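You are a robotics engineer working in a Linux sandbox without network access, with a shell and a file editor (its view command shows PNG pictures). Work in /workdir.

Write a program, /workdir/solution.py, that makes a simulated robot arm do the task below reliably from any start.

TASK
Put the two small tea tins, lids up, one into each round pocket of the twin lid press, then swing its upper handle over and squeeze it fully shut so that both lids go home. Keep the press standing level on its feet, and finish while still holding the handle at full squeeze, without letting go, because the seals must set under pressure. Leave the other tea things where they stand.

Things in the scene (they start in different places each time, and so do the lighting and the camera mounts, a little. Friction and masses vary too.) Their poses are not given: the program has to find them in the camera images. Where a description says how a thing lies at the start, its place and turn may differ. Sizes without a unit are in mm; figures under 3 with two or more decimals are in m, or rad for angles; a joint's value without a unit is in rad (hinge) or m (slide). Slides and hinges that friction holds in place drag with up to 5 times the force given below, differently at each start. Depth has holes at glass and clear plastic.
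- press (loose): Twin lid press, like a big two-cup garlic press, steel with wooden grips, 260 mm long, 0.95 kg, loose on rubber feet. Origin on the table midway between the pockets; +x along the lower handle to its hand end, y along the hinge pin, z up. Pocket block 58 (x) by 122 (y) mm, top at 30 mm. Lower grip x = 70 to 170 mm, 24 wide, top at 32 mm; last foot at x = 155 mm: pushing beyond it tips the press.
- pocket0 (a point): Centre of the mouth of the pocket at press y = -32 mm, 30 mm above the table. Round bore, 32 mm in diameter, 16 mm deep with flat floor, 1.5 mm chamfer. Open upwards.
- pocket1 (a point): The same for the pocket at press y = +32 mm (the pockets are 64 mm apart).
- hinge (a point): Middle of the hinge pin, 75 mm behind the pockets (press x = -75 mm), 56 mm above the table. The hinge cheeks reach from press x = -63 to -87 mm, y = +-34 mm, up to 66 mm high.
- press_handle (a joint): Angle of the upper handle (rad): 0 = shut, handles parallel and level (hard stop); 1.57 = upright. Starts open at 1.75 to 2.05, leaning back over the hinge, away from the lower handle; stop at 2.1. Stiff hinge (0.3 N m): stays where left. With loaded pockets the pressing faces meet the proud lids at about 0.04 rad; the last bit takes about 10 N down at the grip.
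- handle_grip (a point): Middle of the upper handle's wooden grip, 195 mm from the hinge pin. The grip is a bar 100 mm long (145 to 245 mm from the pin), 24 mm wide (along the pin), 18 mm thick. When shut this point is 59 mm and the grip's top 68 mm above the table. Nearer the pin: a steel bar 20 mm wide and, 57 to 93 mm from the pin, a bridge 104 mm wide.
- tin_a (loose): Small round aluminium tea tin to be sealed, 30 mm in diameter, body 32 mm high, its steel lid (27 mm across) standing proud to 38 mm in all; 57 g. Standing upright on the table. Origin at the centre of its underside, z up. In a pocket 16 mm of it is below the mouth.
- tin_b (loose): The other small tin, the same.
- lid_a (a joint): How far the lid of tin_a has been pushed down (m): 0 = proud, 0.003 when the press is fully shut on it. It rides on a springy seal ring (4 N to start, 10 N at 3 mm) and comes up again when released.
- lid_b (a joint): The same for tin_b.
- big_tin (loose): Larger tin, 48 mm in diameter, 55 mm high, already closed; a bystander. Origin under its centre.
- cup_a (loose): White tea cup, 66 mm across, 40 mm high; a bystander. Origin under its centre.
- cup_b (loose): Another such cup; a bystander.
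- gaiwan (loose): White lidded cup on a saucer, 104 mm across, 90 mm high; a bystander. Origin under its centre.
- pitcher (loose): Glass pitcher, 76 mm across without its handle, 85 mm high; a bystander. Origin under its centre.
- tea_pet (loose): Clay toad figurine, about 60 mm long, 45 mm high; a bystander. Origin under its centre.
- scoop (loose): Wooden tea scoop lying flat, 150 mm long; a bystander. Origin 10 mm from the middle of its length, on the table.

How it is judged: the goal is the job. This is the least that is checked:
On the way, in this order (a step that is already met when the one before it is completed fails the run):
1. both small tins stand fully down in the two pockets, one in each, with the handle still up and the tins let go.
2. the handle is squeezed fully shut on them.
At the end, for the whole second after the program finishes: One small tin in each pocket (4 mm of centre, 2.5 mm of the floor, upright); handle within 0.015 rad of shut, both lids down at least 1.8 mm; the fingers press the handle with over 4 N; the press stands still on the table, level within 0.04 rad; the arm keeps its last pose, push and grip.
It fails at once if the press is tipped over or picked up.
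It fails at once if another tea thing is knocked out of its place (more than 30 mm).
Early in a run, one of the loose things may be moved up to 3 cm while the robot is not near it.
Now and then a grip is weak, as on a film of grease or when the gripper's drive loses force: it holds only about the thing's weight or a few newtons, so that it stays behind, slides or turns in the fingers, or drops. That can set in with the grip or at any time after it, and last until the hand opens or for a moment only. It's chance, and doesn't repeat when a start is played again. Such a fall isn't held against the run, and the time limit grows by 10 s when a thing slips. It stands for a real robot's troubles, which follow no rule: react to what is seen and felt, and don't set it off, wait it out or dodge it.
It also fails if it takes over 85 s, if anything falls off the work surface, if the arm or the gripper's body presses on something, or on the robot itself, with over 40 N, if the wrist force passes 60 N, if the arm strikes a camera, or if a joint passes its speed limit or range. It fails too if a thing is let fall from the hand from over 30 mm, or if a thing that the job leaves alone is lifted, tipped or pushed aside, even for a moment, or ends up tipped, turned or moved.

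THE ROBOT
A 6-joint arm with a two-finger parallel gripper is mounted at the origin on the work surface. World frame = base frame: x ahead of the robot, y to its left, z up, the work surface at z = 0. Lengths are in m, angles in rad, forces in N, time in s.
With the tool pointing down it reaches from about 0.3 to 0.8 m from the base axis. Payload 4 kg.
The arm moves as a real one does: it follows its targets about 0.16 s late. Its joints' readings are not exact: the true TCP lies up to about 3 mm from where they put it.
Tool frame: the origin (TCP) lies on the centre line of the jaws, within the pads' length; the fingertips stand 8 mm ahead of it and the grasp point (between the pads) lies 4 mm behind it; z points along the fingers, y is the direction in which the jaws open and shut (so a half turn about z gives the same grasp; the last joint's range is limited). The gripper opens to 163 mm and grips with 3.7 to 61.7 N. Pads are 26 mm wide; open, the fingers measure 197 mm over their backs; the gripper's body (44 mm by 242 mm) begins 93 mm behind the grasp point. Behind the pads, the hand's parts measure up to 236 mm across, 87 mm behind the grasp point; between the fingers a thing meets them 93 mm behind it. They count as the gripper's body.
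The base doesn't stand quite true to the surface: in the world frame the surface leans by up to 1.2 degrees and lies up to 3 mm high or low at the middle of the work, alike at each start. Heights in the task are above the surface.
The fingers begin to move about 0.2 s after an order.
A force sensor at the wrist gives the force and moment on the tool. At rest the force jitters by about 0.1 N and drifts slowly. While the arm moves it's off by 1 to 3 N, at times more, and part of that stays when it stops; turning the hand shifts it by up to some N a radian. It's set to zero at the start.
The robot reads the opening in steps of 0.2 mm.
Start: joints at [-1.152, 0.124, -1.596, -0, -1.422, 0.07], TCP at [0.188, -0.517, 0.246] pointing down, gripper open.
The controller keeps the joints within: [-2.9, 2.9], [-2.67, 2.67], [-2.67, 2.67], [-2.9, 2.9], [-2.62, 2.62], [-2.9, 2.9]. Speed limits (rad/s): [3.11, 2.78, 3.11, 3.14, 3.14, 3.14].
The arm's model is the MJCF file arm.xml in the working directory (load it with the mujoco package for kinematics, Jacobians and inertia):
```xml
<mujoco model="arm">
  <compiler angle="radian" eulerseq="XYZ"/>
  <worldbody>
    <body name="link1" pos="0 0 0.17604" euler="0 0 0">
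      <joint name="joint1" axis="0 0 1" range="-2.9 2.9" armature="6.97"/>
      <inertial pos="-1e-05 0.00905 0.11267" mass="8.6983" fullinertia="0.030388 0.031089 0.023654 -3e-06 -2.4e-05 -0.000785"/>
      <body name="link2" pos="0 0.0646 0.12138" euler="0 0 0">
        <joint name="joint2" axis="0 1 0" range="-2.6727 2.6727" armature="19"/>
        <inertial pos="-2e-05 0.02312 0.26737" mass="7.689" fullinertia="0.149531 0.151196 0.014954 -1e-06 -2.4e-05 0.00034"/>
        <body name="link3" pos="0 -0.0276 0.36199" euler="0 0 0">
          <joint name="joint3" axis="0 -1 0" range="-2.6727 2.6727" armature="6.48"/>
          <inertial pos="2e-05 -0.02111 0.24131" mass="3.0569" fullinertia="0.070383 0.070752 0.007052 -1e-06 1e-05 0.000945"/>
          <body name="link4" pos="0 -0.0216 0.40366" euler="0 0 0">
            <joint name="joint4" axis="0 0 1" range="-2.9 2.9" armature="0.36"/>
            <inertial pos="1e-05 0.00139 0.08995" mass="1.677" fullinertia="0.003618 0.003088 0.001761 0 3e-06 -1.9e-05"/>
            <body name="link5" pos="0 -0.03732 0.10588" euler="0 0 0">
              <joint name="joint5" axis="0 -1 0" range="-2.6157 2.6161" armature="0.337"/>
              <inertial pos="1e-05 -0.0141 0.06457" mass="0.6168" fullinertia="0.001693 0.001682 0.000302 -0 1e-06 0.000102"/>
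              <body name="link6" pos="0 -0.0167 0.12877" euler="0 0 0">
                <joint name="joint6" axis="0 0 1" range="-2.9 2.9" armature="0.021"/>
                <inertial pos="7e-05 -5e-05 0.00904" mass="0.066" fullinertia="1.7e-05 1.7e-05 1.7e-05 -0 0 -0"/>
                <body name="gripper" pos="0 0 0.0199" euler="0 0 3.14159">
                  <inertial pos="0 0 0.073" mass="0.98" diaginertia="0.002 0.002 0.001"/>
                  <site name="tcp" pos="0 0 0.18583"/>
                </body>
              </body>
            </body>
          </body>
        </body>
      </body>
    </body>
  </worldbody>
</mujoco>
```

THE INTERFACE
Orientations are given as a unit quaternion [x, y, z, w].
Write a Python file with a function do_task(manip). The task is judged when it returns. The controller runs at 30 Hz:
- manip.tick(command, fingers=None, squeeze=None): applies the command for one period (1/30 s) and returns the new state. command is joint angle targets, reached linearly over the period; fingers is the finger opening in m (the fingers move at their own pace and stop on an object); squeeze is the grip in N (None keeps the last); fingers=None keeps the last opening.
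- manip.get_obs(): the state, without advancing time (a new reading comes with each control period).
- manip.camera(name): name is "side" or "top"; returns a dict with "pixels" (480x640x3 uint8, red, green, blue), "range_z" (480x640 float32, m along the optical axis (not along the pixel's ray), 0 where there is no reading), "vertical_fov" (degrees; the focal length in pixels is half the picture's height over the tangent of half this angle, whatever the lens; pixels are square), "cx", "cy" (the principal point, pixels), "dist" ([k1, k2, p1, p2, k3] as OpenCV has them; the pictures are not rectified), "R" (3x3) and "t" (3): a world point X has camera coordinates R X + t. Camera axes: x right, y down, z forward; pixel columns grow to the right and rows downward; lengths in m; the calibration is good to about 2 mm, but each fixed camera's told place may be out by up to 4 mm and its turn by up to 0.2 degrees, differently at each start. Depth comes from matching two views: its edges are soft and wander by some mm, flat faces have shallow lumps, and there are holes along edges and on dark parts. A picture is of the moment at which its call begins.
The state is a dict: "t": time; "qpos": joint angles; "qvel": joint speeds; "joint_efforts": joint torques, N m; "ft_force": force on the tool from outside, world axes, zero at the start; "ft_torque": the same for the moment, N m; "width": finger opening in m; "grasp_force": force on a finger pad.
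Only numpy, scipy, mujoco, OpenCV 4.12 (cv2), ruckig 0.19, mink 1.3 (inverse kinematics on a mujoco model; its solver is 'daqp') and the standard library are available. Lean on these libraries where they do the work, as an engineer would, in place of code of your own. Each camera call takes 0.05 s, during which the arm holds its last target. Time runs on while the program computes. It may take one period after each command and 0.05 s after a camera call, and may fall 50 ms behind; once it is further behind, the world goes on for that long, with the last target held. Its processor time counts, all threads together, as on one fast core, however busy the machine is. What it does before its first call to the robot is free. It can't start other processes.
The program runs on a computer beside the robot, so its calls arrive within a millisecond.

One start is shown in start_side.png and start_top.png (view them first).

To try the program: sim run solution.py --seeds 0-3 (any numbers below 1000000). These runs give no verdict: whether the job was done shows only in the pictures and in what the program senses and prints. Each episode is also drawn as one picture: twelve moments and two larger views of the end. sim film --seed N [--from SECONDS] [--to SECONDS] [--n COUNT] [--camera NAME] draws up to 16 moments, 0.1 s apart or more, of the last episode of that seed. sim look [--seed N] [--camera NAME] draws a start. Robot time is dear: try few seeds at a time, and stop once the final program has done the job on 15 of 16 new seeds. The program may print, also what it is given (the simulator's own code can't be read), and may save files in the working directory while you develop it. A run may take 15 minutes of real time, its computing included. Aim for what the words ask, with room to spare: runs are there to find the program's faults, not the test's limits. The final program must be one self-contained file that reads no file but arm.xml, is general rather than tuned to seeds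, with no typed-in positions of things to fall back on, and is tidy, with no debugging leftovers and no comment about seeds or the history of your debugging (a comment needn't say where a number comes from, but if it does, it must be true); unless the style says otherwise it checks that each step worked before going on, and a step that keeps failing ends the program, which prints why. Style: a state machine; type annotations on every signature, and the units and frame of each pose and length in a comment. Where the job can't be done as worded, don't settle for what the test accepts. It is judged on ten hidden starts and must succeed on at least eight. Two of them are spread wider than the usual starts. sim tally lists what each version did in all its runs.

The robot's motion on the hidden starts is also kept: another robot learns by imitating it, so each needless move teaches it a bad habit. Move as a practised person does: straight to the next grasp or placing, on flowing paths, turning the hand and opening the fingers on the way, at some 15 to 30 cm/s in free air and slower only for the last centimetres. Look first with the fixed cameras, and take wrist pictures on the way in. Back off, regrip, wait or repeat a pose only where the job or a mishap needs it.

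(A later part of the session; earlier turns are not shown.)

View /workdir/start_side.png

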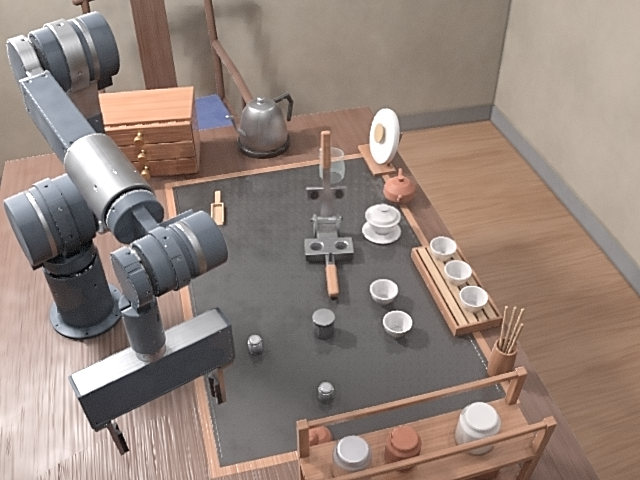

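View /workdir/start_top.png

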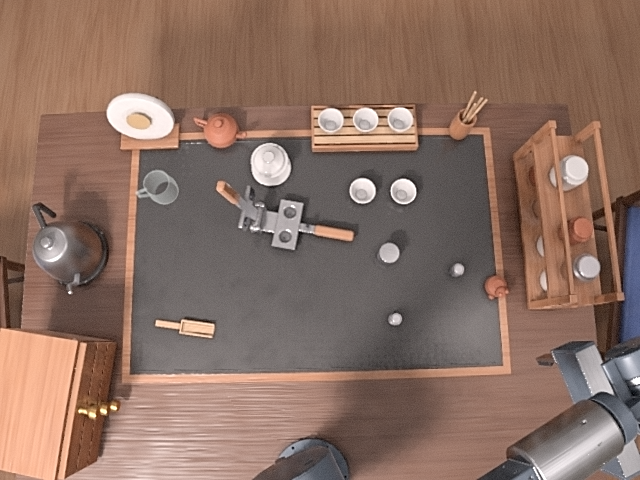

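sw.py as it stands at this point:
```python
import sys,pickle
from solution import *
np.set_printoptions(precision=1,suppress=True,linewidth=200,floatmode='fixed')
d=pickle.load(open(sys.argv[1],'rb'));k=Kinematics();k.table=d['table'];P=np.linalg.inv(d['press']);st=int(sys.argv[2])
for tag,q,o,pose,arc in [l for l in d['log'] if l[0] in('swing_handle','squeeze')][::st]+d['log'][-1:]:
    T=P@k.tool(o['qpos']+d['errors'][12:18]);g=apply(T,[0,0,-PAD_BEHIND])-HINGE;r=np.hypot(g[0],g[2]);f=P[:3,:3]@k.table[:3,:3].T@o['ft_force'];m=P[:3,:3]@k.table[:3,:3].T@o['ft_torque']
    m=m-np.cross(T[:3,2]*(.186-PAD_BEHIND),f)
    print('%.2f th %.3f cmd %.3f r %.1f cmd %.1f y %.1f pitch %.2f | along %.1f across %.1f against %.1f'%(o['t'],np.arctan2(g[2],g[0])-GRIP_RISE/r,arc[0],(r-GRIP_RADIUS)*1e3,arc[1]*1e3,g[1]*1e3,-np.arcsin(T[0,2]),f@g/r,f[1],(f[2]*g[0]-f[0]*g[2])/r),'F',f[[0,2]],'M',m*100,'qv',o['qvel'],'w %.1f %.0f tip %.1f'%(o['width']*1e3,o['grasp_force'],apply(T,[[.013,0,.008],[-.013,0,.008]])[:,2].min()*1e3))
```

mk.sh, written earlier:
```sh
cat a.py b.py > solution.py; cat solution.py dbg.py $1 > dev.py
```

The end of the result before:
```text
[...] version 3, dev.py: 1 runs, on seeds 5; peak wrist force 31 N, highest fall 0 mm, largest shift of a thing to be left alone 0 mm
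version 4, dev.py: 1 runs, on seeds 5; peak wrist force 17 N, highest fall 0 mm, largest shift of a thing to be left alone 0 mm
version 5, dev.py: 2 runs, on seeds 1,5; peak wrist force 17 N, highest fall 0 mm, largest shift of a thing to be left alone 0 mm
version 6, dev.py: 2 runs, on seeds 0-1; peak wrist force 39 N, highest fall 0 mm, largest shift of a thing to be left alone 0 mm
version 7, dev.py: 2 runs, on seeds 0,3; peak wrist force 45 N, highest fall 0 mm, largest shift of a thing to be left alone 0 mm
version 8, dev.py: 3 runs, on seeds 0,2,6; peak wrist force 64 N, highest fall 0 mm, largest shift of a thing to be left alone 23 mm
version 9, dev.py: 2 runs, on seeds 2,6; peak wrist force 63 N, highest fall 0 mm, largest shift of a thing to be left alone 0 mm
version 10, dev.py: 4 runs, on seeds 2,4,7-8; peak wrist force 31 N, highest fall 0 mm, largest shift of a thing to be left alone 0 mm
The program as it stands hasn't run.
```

```bash
cd /workdir && sh mk.sh; for f in 3116 27870; do echo $f; python sw.py data/r$f.pkl 6 | cut -c1-200; done
```

```text
3116
17.71 th 1.908 cmd 1.912 r 1.2 cmd -1.5 y 0.2 pitch 0.00 | along 3.8 across -0.4 against -1.8 F [0.3 4.2] M [ 10.3 -14.5  -1.3] qv [ 0.0  0.0  0.0 -0.0 -0.0  0.0] w 23.8 60 tip 258.2
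17.91 th 1.913 cmd 1.871 r 1.1 cmd -1.9 y -0.1 pitch 0.01 | along 14.8 across -0.4 against -3.3 F [-2.1 15.0] M [ 18.3 -70.6 -12.0] qv [-0.0 -0.1 -0.2  0.1  0.2 -0.1] w 23.8 60 tip 257.7
18.11 th 1.871 cmd 1.776 r 0.9 cmd -1.5 y -0.7 pitch 0.07 | along 14.1 across 4.6 against 2.7 F [-6.9 12.6] M [ 12.5 -83.2   4.2] qv [-0.2 -0.6 -0.7  0.3  0.4 -0.2] w 23.8 60 tip 259.8
18.31 th 1.768 cmd 1.679 r 1.0 cmd -2.2 y -1.0 pitch 0.17 | along 3.2 across 2.9 against 2.4 F [-3.1  2.7] M [ 57.6 -31.9  17.4] qv [-0.3 -0.6 -0.7  0.4  0.5 -0.3] w 23.8 60 tip 264.9
18.51 th 1.673 cmd 1.583 r 0.7 cmd -3.0 y -0.6 pitch 0.27 | along 9.7 across 2.4 against 2.0 F [-3.1  9.4] M [ 24.1 -83.1  16.0] qv [-0.3 -0.5 -0.6  0.4  0.4 -0.4] w 23.8 60 tip 267.3
18.71 th 1.577 cmd 1.484 r 0.7 cmd -3.5 y -0.5 pitch 0.36 | along 11.4 across 0.3 against 3.3 F [-3.5 11.3] M [ 17.9 -50.2  24.0] qv [-0.3 -0.4 -0.5  0.4  0.2 -0.4] w 23.8 60 tip 268.0
18.91 th 1.477 cmd 1.336 r 0.7 cmd -3.7 y -0.4 pitch 0.42 | along 14.0 across -2.4 against 8.4 F [-7.3 14.6] M [ 5.1 73.4  9.6] qv [-0.3 -0.3 -0.4  0.3  0.1 -0.4] w 23.8 60 tip 266.8
19.11 th 1.328 cmd 1.179 r 0.2 cmd -3.3 y -0.1 pitch 0.44 | along 16.0 across -4.4 against 7.4 F [-3.6 17.2] M [-13.6  84.0  14.2] qv [-0.3 -0.2 -0.3  0.0 -0.0 -0.3] w 23.6 60 tip 260.9
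19.31 th 1.181 cmd 1.021 r -0.0 cmd -2.2 y 0.3 pitch 0.42 | along 22.0 across -4.3 against 7.3 F [ 1.4 23.2] M [-36.6  73.8  25.4] qv [-0.2 -0.1 -0.2 -0.2 -0.1 -0.1] w 23.6 60 tip 250.8
19.51 th 1.021 cmd 0.864 r 0.4 cmd -0.3 y 0.7 pitch 0.36 | along 26.5 across -6.2 against 7.3 F [ 7.3 26.5] M [-14.7  66.8  14.7] qv [-0.1 -0.0 -0.2 -0.3 -0.0 -0.1] w 23.4 60 tip 235.4
19.71 th 0.860 cmd 0.707 r 1.4 cmd 2.0 y 0.5 pitch 0.29 | along 21.6 across -5.5 against 6.6 F [ 8.8 20.8] M [-13.6  55.4   8.7] qv [-0.0  0.0 -0.2 -0.4  0.0  0.0] w 23.3 60 tip 215.4
19.91 th 0.698 cmd 0.550 r 3.6 cmd 3.5 y -0.3 pitch 0.20 | along 14.6 across -1.8 against 6.5 F [ 6.9 14.5] M [-25.9  43.6   9.0] qv [ 0.0  0.1 -0.2 -0.4  0.1  0.1] w 23.1 60 tip 191.4
20.11 th 0.532 cmd 0.393 r 5.8 cmd 5.1 y -0.1 pitch 0.12 | along 18.9 across -3.3 against 6.7 F [12.7 15.6] M [-7.9 21.6  6.0] qv [ 0.0  0.1 -0.2 -0.4  0.1  0.1] w 22.9 60 tip 162.1
20.31 th 0.373 cmd 0.235 r 6.7 cmd 7.0 y 0.0 pitch 0.05 | along 15.4 across -0.7 against 6.3 F [11.9 11.6] M [ 0.6 35.8  4.4] qv [ 0.0  0.2 -0.2 -0.3  0.2  0.1] w 22.9 60 tip 130.0
20.51 th 0.215 cmd 0.086 r 7.1 cmd 8.4 y -0.0 pitch 0.01 | along 11.9 across 0.4 against 6.2 F [10.2  8.7] M [ 7.5 42.7  5.3] qv [-0.0  0.2 -0.2 -0.1  0.3  0.0] w 22.9 60 tip 95.1
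20.71 th 0.080 cmd 0.027 r 6.2 cmd 9.4 y -1.5 pitch 0.00 | along 7.8 across 2.5 against 5.1 F [7.3 5.8] M [17.7 56.0 -3.7] qv [-0.0  0.1 -0.1 -0.0  0.2  0.0] w 22.9 60 tip 63.7
20.91 th 0.038 cmd 0.019 r 6.4 cmd 9.8 y -1.6 pitch 0.00 | along 3.8 across -0.7 against 5.6 F [3.5 5.8] M [ 6.3 55.5  0.1] qv [-0.0  0.0 -0.0 -0.0  0.0 -0.0] w 22.9 60 tip 54.0
21.11 th 0.030 cmd 0.009 r 6.4 cmd 10.0 y -1.6 pitch 0.00 | along 3.3 across -2.5 against 5.8 F [3.0 5.9] M [ 7.1 54.4 -3.9] qv [-0.0  0.0 -0.0  0.0  0.0 -0.0] w 22.9 60 tip 52.0
21.31 th 0.020 cmd -0.000 r 6.5 cmd 10.2 y -1.6 pitch 0.00 | along 3.1 across -1.6 against 5.8 F [2.9 5.9] M [ 2.6 50.4  3.9] qv [-0.0  0.0 -0.0  0.0  0.0 -0.0] w 22.9 60 tip 49.6
21.51 th 0.010 cmd -0.010 r 6.6 cmd 10.4 y -1.6 pitch 0.00 | along 2.7 across -1.9 against 5.6 F [2.6 5.7] M [11.7 48.8 -1.1] qv [-0.0  0.0 -0.0 -0.0  0.0  0.0] w 22.9 60 tip 47.4
21.71 th 0.000 cmd -0.020 r 6.8 cmd 10.6 y -1.6 pitch 0.00 | along 3.3 across -0.9 against 5.6 F [3.2 5.7] M [ 6.0 48.3 -1.5] qv [ 0.0  0.0 -0.0  0.0  0.0  0.0] w 22.9 60 tip 45.1
21.91 th -0.009 cmd -0.029 r 6.8 cmd 10.7 y -1.6 pitch 0.00 | along 3.0 across -1.6 against 8.0 F [2.9 8.0] M [ 8.3 57.5 -1.2] qv [ 0.0  0.0 -0.0 -0.0  0.0 -0.0] w 22.9 60 tip 42.9
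22.11 th -0.018 cmd -0.039 r 7.0 cmd 10.9 y -1.6 pitch 0.00 | along 3.5 across -1.3 against 8.2 F [3.5 8.1] M [ 7.8 46.1 -1.9] qv [ 0.0  0.0 -0.0 -0.0  0.0  0.0] w 22.9 60 tip 40.7
22.31 th -0.027 cmd -0.048 r 7.0 cmd 11.1 y -1.6 pitch 0.00 | along 2.7 across -1.5 against 8.8 F [2.9 8.8] M [ 0.9 50.6 -1.2] qv [ 0.0  0.0 -0.0  0.0  0.0 -0.0] w 22.9 60 tip 38.5
22.51 th -0.037 cmd -0.058 r 7.2 cmd 11.3 y -1.6 pitch 0.00 | along 3.1 across -1.3 against 9.7 F [3.4 9.6] M [ 3.5 47.4 -1.0] qv [-0.0  0.0 -0.0  0.0  0.0  0.0] w 22.9 60 tip 36.3
22.71 th -0.046 cmd -0.068 r 7.2 cmd 11.4 y -1.6 pitch 0.00 | along 3.2 across -1.5 against 11.1 F [ 3.6 10.9] M [ 1.5 57.3 -0.8] qv [-0.0  0.0 -0.0 -0.0  0.0 -0.0] w 22.9 60 tip 34.1
24.09 th 0.027 cmd 0.023 r 1.8 cmd 2.0 y -1.5 pitch -0.00 | along -2.6 across -1.5 against 0.2 F [-2.6  0.1] M [ 9.7 -0.3 12.7] qv [ 0.0  0.0  0.0 -0.0 -0.0 -0.0] w 23.8 60 tip 51.2
24.29 th 0.027 cmd 0.014 r 1.8 cmd 1.8 y -1.5 pitch -0.00 | along -2.3 across -1.6 against 1.9 F [-2.4  1.8] M [ 6.6  0.1 12.0] qv [ 0.0  0.0  0.0  0.0 -0.0 -0.0] w 23.8 60 tip 51.2
24.49 th 0.021 cmd 0.004 r 1.8 cmd 1.8 y -1.4 pitch -0.00 | along 1.5 across -5.0 against 8.8 F [1.1 8.8] M [ 2.5 26.1 14.6] qv [ 0.0  0.0 -0.0  0.0  0.0  0.0] w 23.8 60 tip 49.9
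24.69 th 0.015 cmd -0.005 r 1.8 cmd 2.0 y -1.3 pitch -0.00 | along 4.3 across -7.7 against 11.8 F [ 4.0 11.9] M [-2.4 55.5 16.7] qv [ 0.0  0.0 -0.0  0.0  0.0 -0.0] w 23.8 60 tip 48.4
24.89 th 0.010 cmd -0.004 r 1.8 cmd 2.2 y -1.3 pitch -0.00 | along 5.8 across -10.3 against 25.2 F [ 5.1 25.3] M [-22.7  74.9   9.9] qv [-0.0  0.0  0.0  0.0  0.0 -0.0] w 23.8 60 tip 47.3
25.09 th 0.010 cmd -0.005 r 1.8 cmd 2.5 y -1.3 pitch -0.00 | along 4.5 across -8.7 against 28.9 F [ 3.8 29.0] M [-22.3  80.5  10.6] qv [ 0.0  0.0 -0.0 -0.0  0.0  0.0] w 23.8 60 tip 47.3
26.23 th 0.010 cmd -0.005 r 1.8 cmd 2.7 y -1.4 pitch -0.00 | along 3.4 across -5.6 against 26.2 F [ 2.8 26.3] M [-30.3  79.0   5.6] qv [ 0.0 -0.0 -0.0  0.0  0.0  0.0] w 23.8 60 tip 47.3
27870
17.27 th 2.020 cmd 2.023 r 0.1 cmd -1.5 y -0.2 pitch -0.00 | along 0.2 across -0.2 against -0.7 F [0.5 0.5] M [ 30.1  -6.9 -10.9] qv [ 0.0  0.0  0.0 -0.0  0.0  0.0] w 23.8 60 tip 247.1
17.47 th 2.022 cmd 1.981 r 0.2 cmd -2.2 y -0.2 pitch 0.00 | along 3.0 across -0.4 against -2.9 F [1.3 4.0] M [ 27.8 -51.7 -11.4] qv [-0.1 -0.0 -0.0  0.1  0.0 -0.1] w 23.8 60 tip 246.9
17.67 th 1.974 cmd 1.886 r 0.2 cmd -2.1 y -0.3 pitch 0.07 | along 10.2 across -2.1 against 1.9 F [-5.9  8.5] M [  16.9 -102.1   16.0] qv [-0.4 -0.2 -0.1  0.4  0.0 -0.5] w 23.8 60 tip 250.7
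17.87 th 1.875 cmd 1.790 r 0.2 cmd -2.5 y -0.5 pitch 0.17 | along 7.3 across -2.1 against 3.5 F [-5.6  5.9] M [  24.0 -107.6   31.4] qv [-0.5 -0.2 -0.1  0.5  0.0 -0.5] w 23.8 60 tip 257.7
18.07 th 1.781 cmd 1.694 r 0.2 cmd -2.9 y 0.4 pitch 0.27 | along 13.5 across -3.7 against 1.5 F [-4.5 12.8] M [ -41.5 -114.8   16.9] qv [-0.5 -0.1 -0.1  0.5 -0.1 -0.6] w 23.8 60 tip 262.6
18.27 th 1.684 cmd 1.598 r 0.2 cmd -3.0 y 0.3 pitch 0.37 | along 15.3 across -4.0 against 0.8 F [-2.7 15.1] M [ -40.7 -104.3   23.2] qv [-0.5 -0.0 -0.1  0.5 -0.1 -0.6] w 23.8 60 tip 265.6
18.47 th 1.586 cmd 1.501 r 0.2 cmd -3.5 y -0.1 pitch 0.46 | along 6.8 across -3.3 against 2.2 F [-2.4  6.7] M [-18.8 -60.2  24.6] qv [-0.5  0.1 -0.0  0.4 -0.2 -0.5] w 23.8 60 tip 266.8
18.67 th 1.490 cmd 1.360 r -0.0 cmd -3.9 y -0.3 pitch 0.53 | along 23.4 across 0.2 against 8.0 F [-6.4 23.9] M [-41.9  75.8  23.0] qv [-0.4  0.1  0.0  0.2 -0.2 -0.4] w 23.8 60 tip 265.8
18.87 th 1.343 cmd 1.203 r -1.4 cmd -2.9 y -0.3 pitch 0.55 | along 16.4 across -0.5 against 7.5 F [-3.8 17.6] M [-13.3  71.6  23.1] qv [-0.3  0.1  0.0  0.0 -0.1 -0.3] w 23.8 60 tip 259.7
19.07 th 1.190 cmd 1.046 r -2.5 cmd -2.3 y -0.5 pitch 0.53 | along 10.9 across 1.9 against 7.8 F [-3.4 13.0] M [18.6 58.9 12.8] qv [-0.2  0.1  0.0 -0.2  0.0 -0.2] w 23.8 60 tip 248.7
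19.27 th 1.035 cmd 0.889 r -2.2 cmd -2.3 y -0.2 pitch 0.47 | along -0.4 across -1.4 against 7.6 F [-6.8  3.5] M [-12.9  56.0  22.3] qv [-0.0  0.1 -0.0 -0.4  0.2 -0.1] w 23.6 60 tip 234.1
19.47 th 0.873 cmd 0.731 r -1.3 cmd -2.1 y -0.0 pitch 0.38 | along 5.7 across -3.4 against 8.3 F [-2.9  9.7] M [-25.1  36.5  25.5] qv [ 0.0  0.0 -0.1 -0.5  0.3 -0.0] w 23.6 60 tip 214.6
19.67 th 0.709 cmd 0.574 r 0.2 cmd -1.5 y -0.1 pitch 0.27 | along 11.8 across -3.3 against 8.5 F [ 3.3 14.2] M [-32.9  33.0  26.3] qv [ 0.1  0.0 -0.2 -0.5  0.4  0.1] w 23.6 60 tip 190.5
19.87 th 0.552 cmd 0.417 r 1.7 cmd -0.2 y -0.1 pitch 0.17 | along 14.2 across -3.8 against 7.3 F [ 8.1 13.8] M [-17.3  36.5  21.7] qv [ 0.1  0.1 -0.2 -0.5  0.4  0.2] w 23.4 60 tip 163.5
20.07 th 0.395 cmd 0.260 r 2.8 cmd 1.1 y -0.1 pitch 0.08 | along 13.0 across -2.6 against 8.0 F [ 8.8 12.5] M [-13.3  21.3  18.8] qv [ 0.1  0.1 -0.2 -0.4  0.4  0.2] w 23.3 60 tip 133.0
20.27 th 0.239 cmd 0.106 r 3.5 cmd 2.4 y -0.1 pitch 0.02 | along 13.5 across -1.4 against 7.6 F [11.1 10.7] M [-11.1  49.8  22.2] qv [ 0.0  0.2 -0.2 -0.2  0.4  0.1] w 23.3 60 tip 99.7
20.47 th 0.097 cmd 0.030 r 2.7 cmd 3.7 y -0.4 pitch 0.00 | along 9.8 across -0.4 against 5.5 F [9.2 6.5] M [ 9.6 35.6 12.3] qv [-0.0  0.2 -0.1 -0.0  0.2  0.0] w 23.3 60 tip 67.3
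20.67 th 0.040 cmd 0.020 r 2.5 cmd 4.5 y -0.5 pitch 0.00 | along 4.7 across -0.3 against 6.3 F [4.3 6.5] M [-1.8 57.8 15.8] qv [-0.0  0.0 -0.0  0.0  0.0 -0.0] w 23.3 60 tip 54.2
20.87 th 0.031 cmd 0.011 r 2.6 cmd 4.6 y -0.5 pitch 0.00 | along 1.4 across -1.9 against 6.9 F [1.1 7.0] M [-10.8  65.1   6.1] qv [-0.0  0.0 -0.0  0.0  0.0  0.0] w 23.3 60 tip 52.1
21.07 th 0.021 cmd 0.001 r 2.7 cmd 4.8 y -0.5 pitch 0.00 | along 1.5 across -1.9 against 6.8 F [1.2 6.8] M [-4.2 64.6  6.6] qv [ 0.0  0.0 -0.0  0.0  0.0 -0.0] w 23.3 60 tip 49.8
21.27 th 0.011 cmd -0.008 r 2.8 cmd 4.9 y -0.5 pitch 0.00 | along 2.1 across -1.4 against 6.5 F [1.9 6.6] M [-8.0 72.2  6.8] qv [-0.0  0.0 -0.0 -0.0  0.0 -0.0] w 23.3 60 tip 47.6
21.47 th 0.002 cmd -0.018 r 2.9 cmd 5.0 y -0.5 pitch 0.00 | along 2.1 across -1.3 against 6.4 F [2.0 6.5] M [-5.3 66.6  7.4] qv [-0.0  0.0 -0.0 -0.0  0.0  0.0] w 23.3 60 tip 45.3
21.67 th -0.007 cmd -0.028 r 3.1 cmd 5.1 y -0.5 pitch 0.00 | along 1.8 across -2.1 against 8.9 F [1.8 8.9] M [-6.5 58.6  9.6] qv [-0.0  0.0 -0.0  0.0  0.0  0.0] w 23.1 60 tip 43.3
21.87 th -0.016 cmd -0.037 r 3.2 cmd 5.2 y -0.5 pitch 0.00 | along 2.6 across -2.5 against 9.6 F [2.7 9.6] M [-1.9 57.7 12.0] qv [-0.0  0.0 -0.0  0.0  0.0  0.0] w 23.1 60 tip 41.2
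22.07 th -0.026 cmd -0.047 r 3.2 cmd 5.3 y -0.5 pitch 0.00 | along 2.1 across -1.6 against 10.4 F [ 2.2 10.3] M [-14.3  70.1   3.9] qv [-0.0  0.0 -0.0 -0.0  0.0 -0.0] w 23.1 60 tip 39.0
22.27 th -0.035 cmd -0.056 r 3.3 cmd 5.4 y -0.5 pitch 0.00 | along 2.2 across -1.9 against 11.2 F [ 2.5 11.1] M [-6.5 60.8  6.9] qv [-0.0  0.0 -0.0 -0.0  0.0  0.0] w 23.1 60 tip 36.9
22.47 th -0.044 cmd -0.066 r 3.5 cmd 5.5 y -0.5 pitch 0.00 | along 1.6 across -1.9 against 12.5 F [ 2.0 12.4] M [-7.3 67.9 17.6] qv [-0.0  0.0 -0.0 -0.0  0.0  0.0] w 23.1 60 tip 34.7
22.67 th -0.048 cmd -0.063 r 3.5 cmd 5.6 y -0.4 pitch 0.00 | along 1.2 across -5.2 against 29.8 F [ 2.3 29.8] M [-14.7  61.0   9.2] qv [-0.0 -0.0  0.0  0.0  0.0  0.0] w 23.1 60 tip 33.7
22.87 th -0.048 cmd -0.063 r 3.6 cmd 5.6 y -0.4 pitch 0.00 | along -1.3 across -4.9 against 29.7 F [-0.3 29.8] M [-12.0  65.7  10.5] qv [-0.0 -0.0  0.0 -0.0  0.0 -0.0] w 23.1 60 tip 33.7
23.97 th -0.048 cmd -0.063 r 3.6 cmd 5.5 y -0.4 pitch 0.00 | along -1.3 across -5.0 against 29.8 F [-0.3 29.8] M [-10.3  65.6  10.0] qv [ 0.0 -0.0  0.0 -0.0 -0.0  0.0] w 23.1 60 tip 33.7
```

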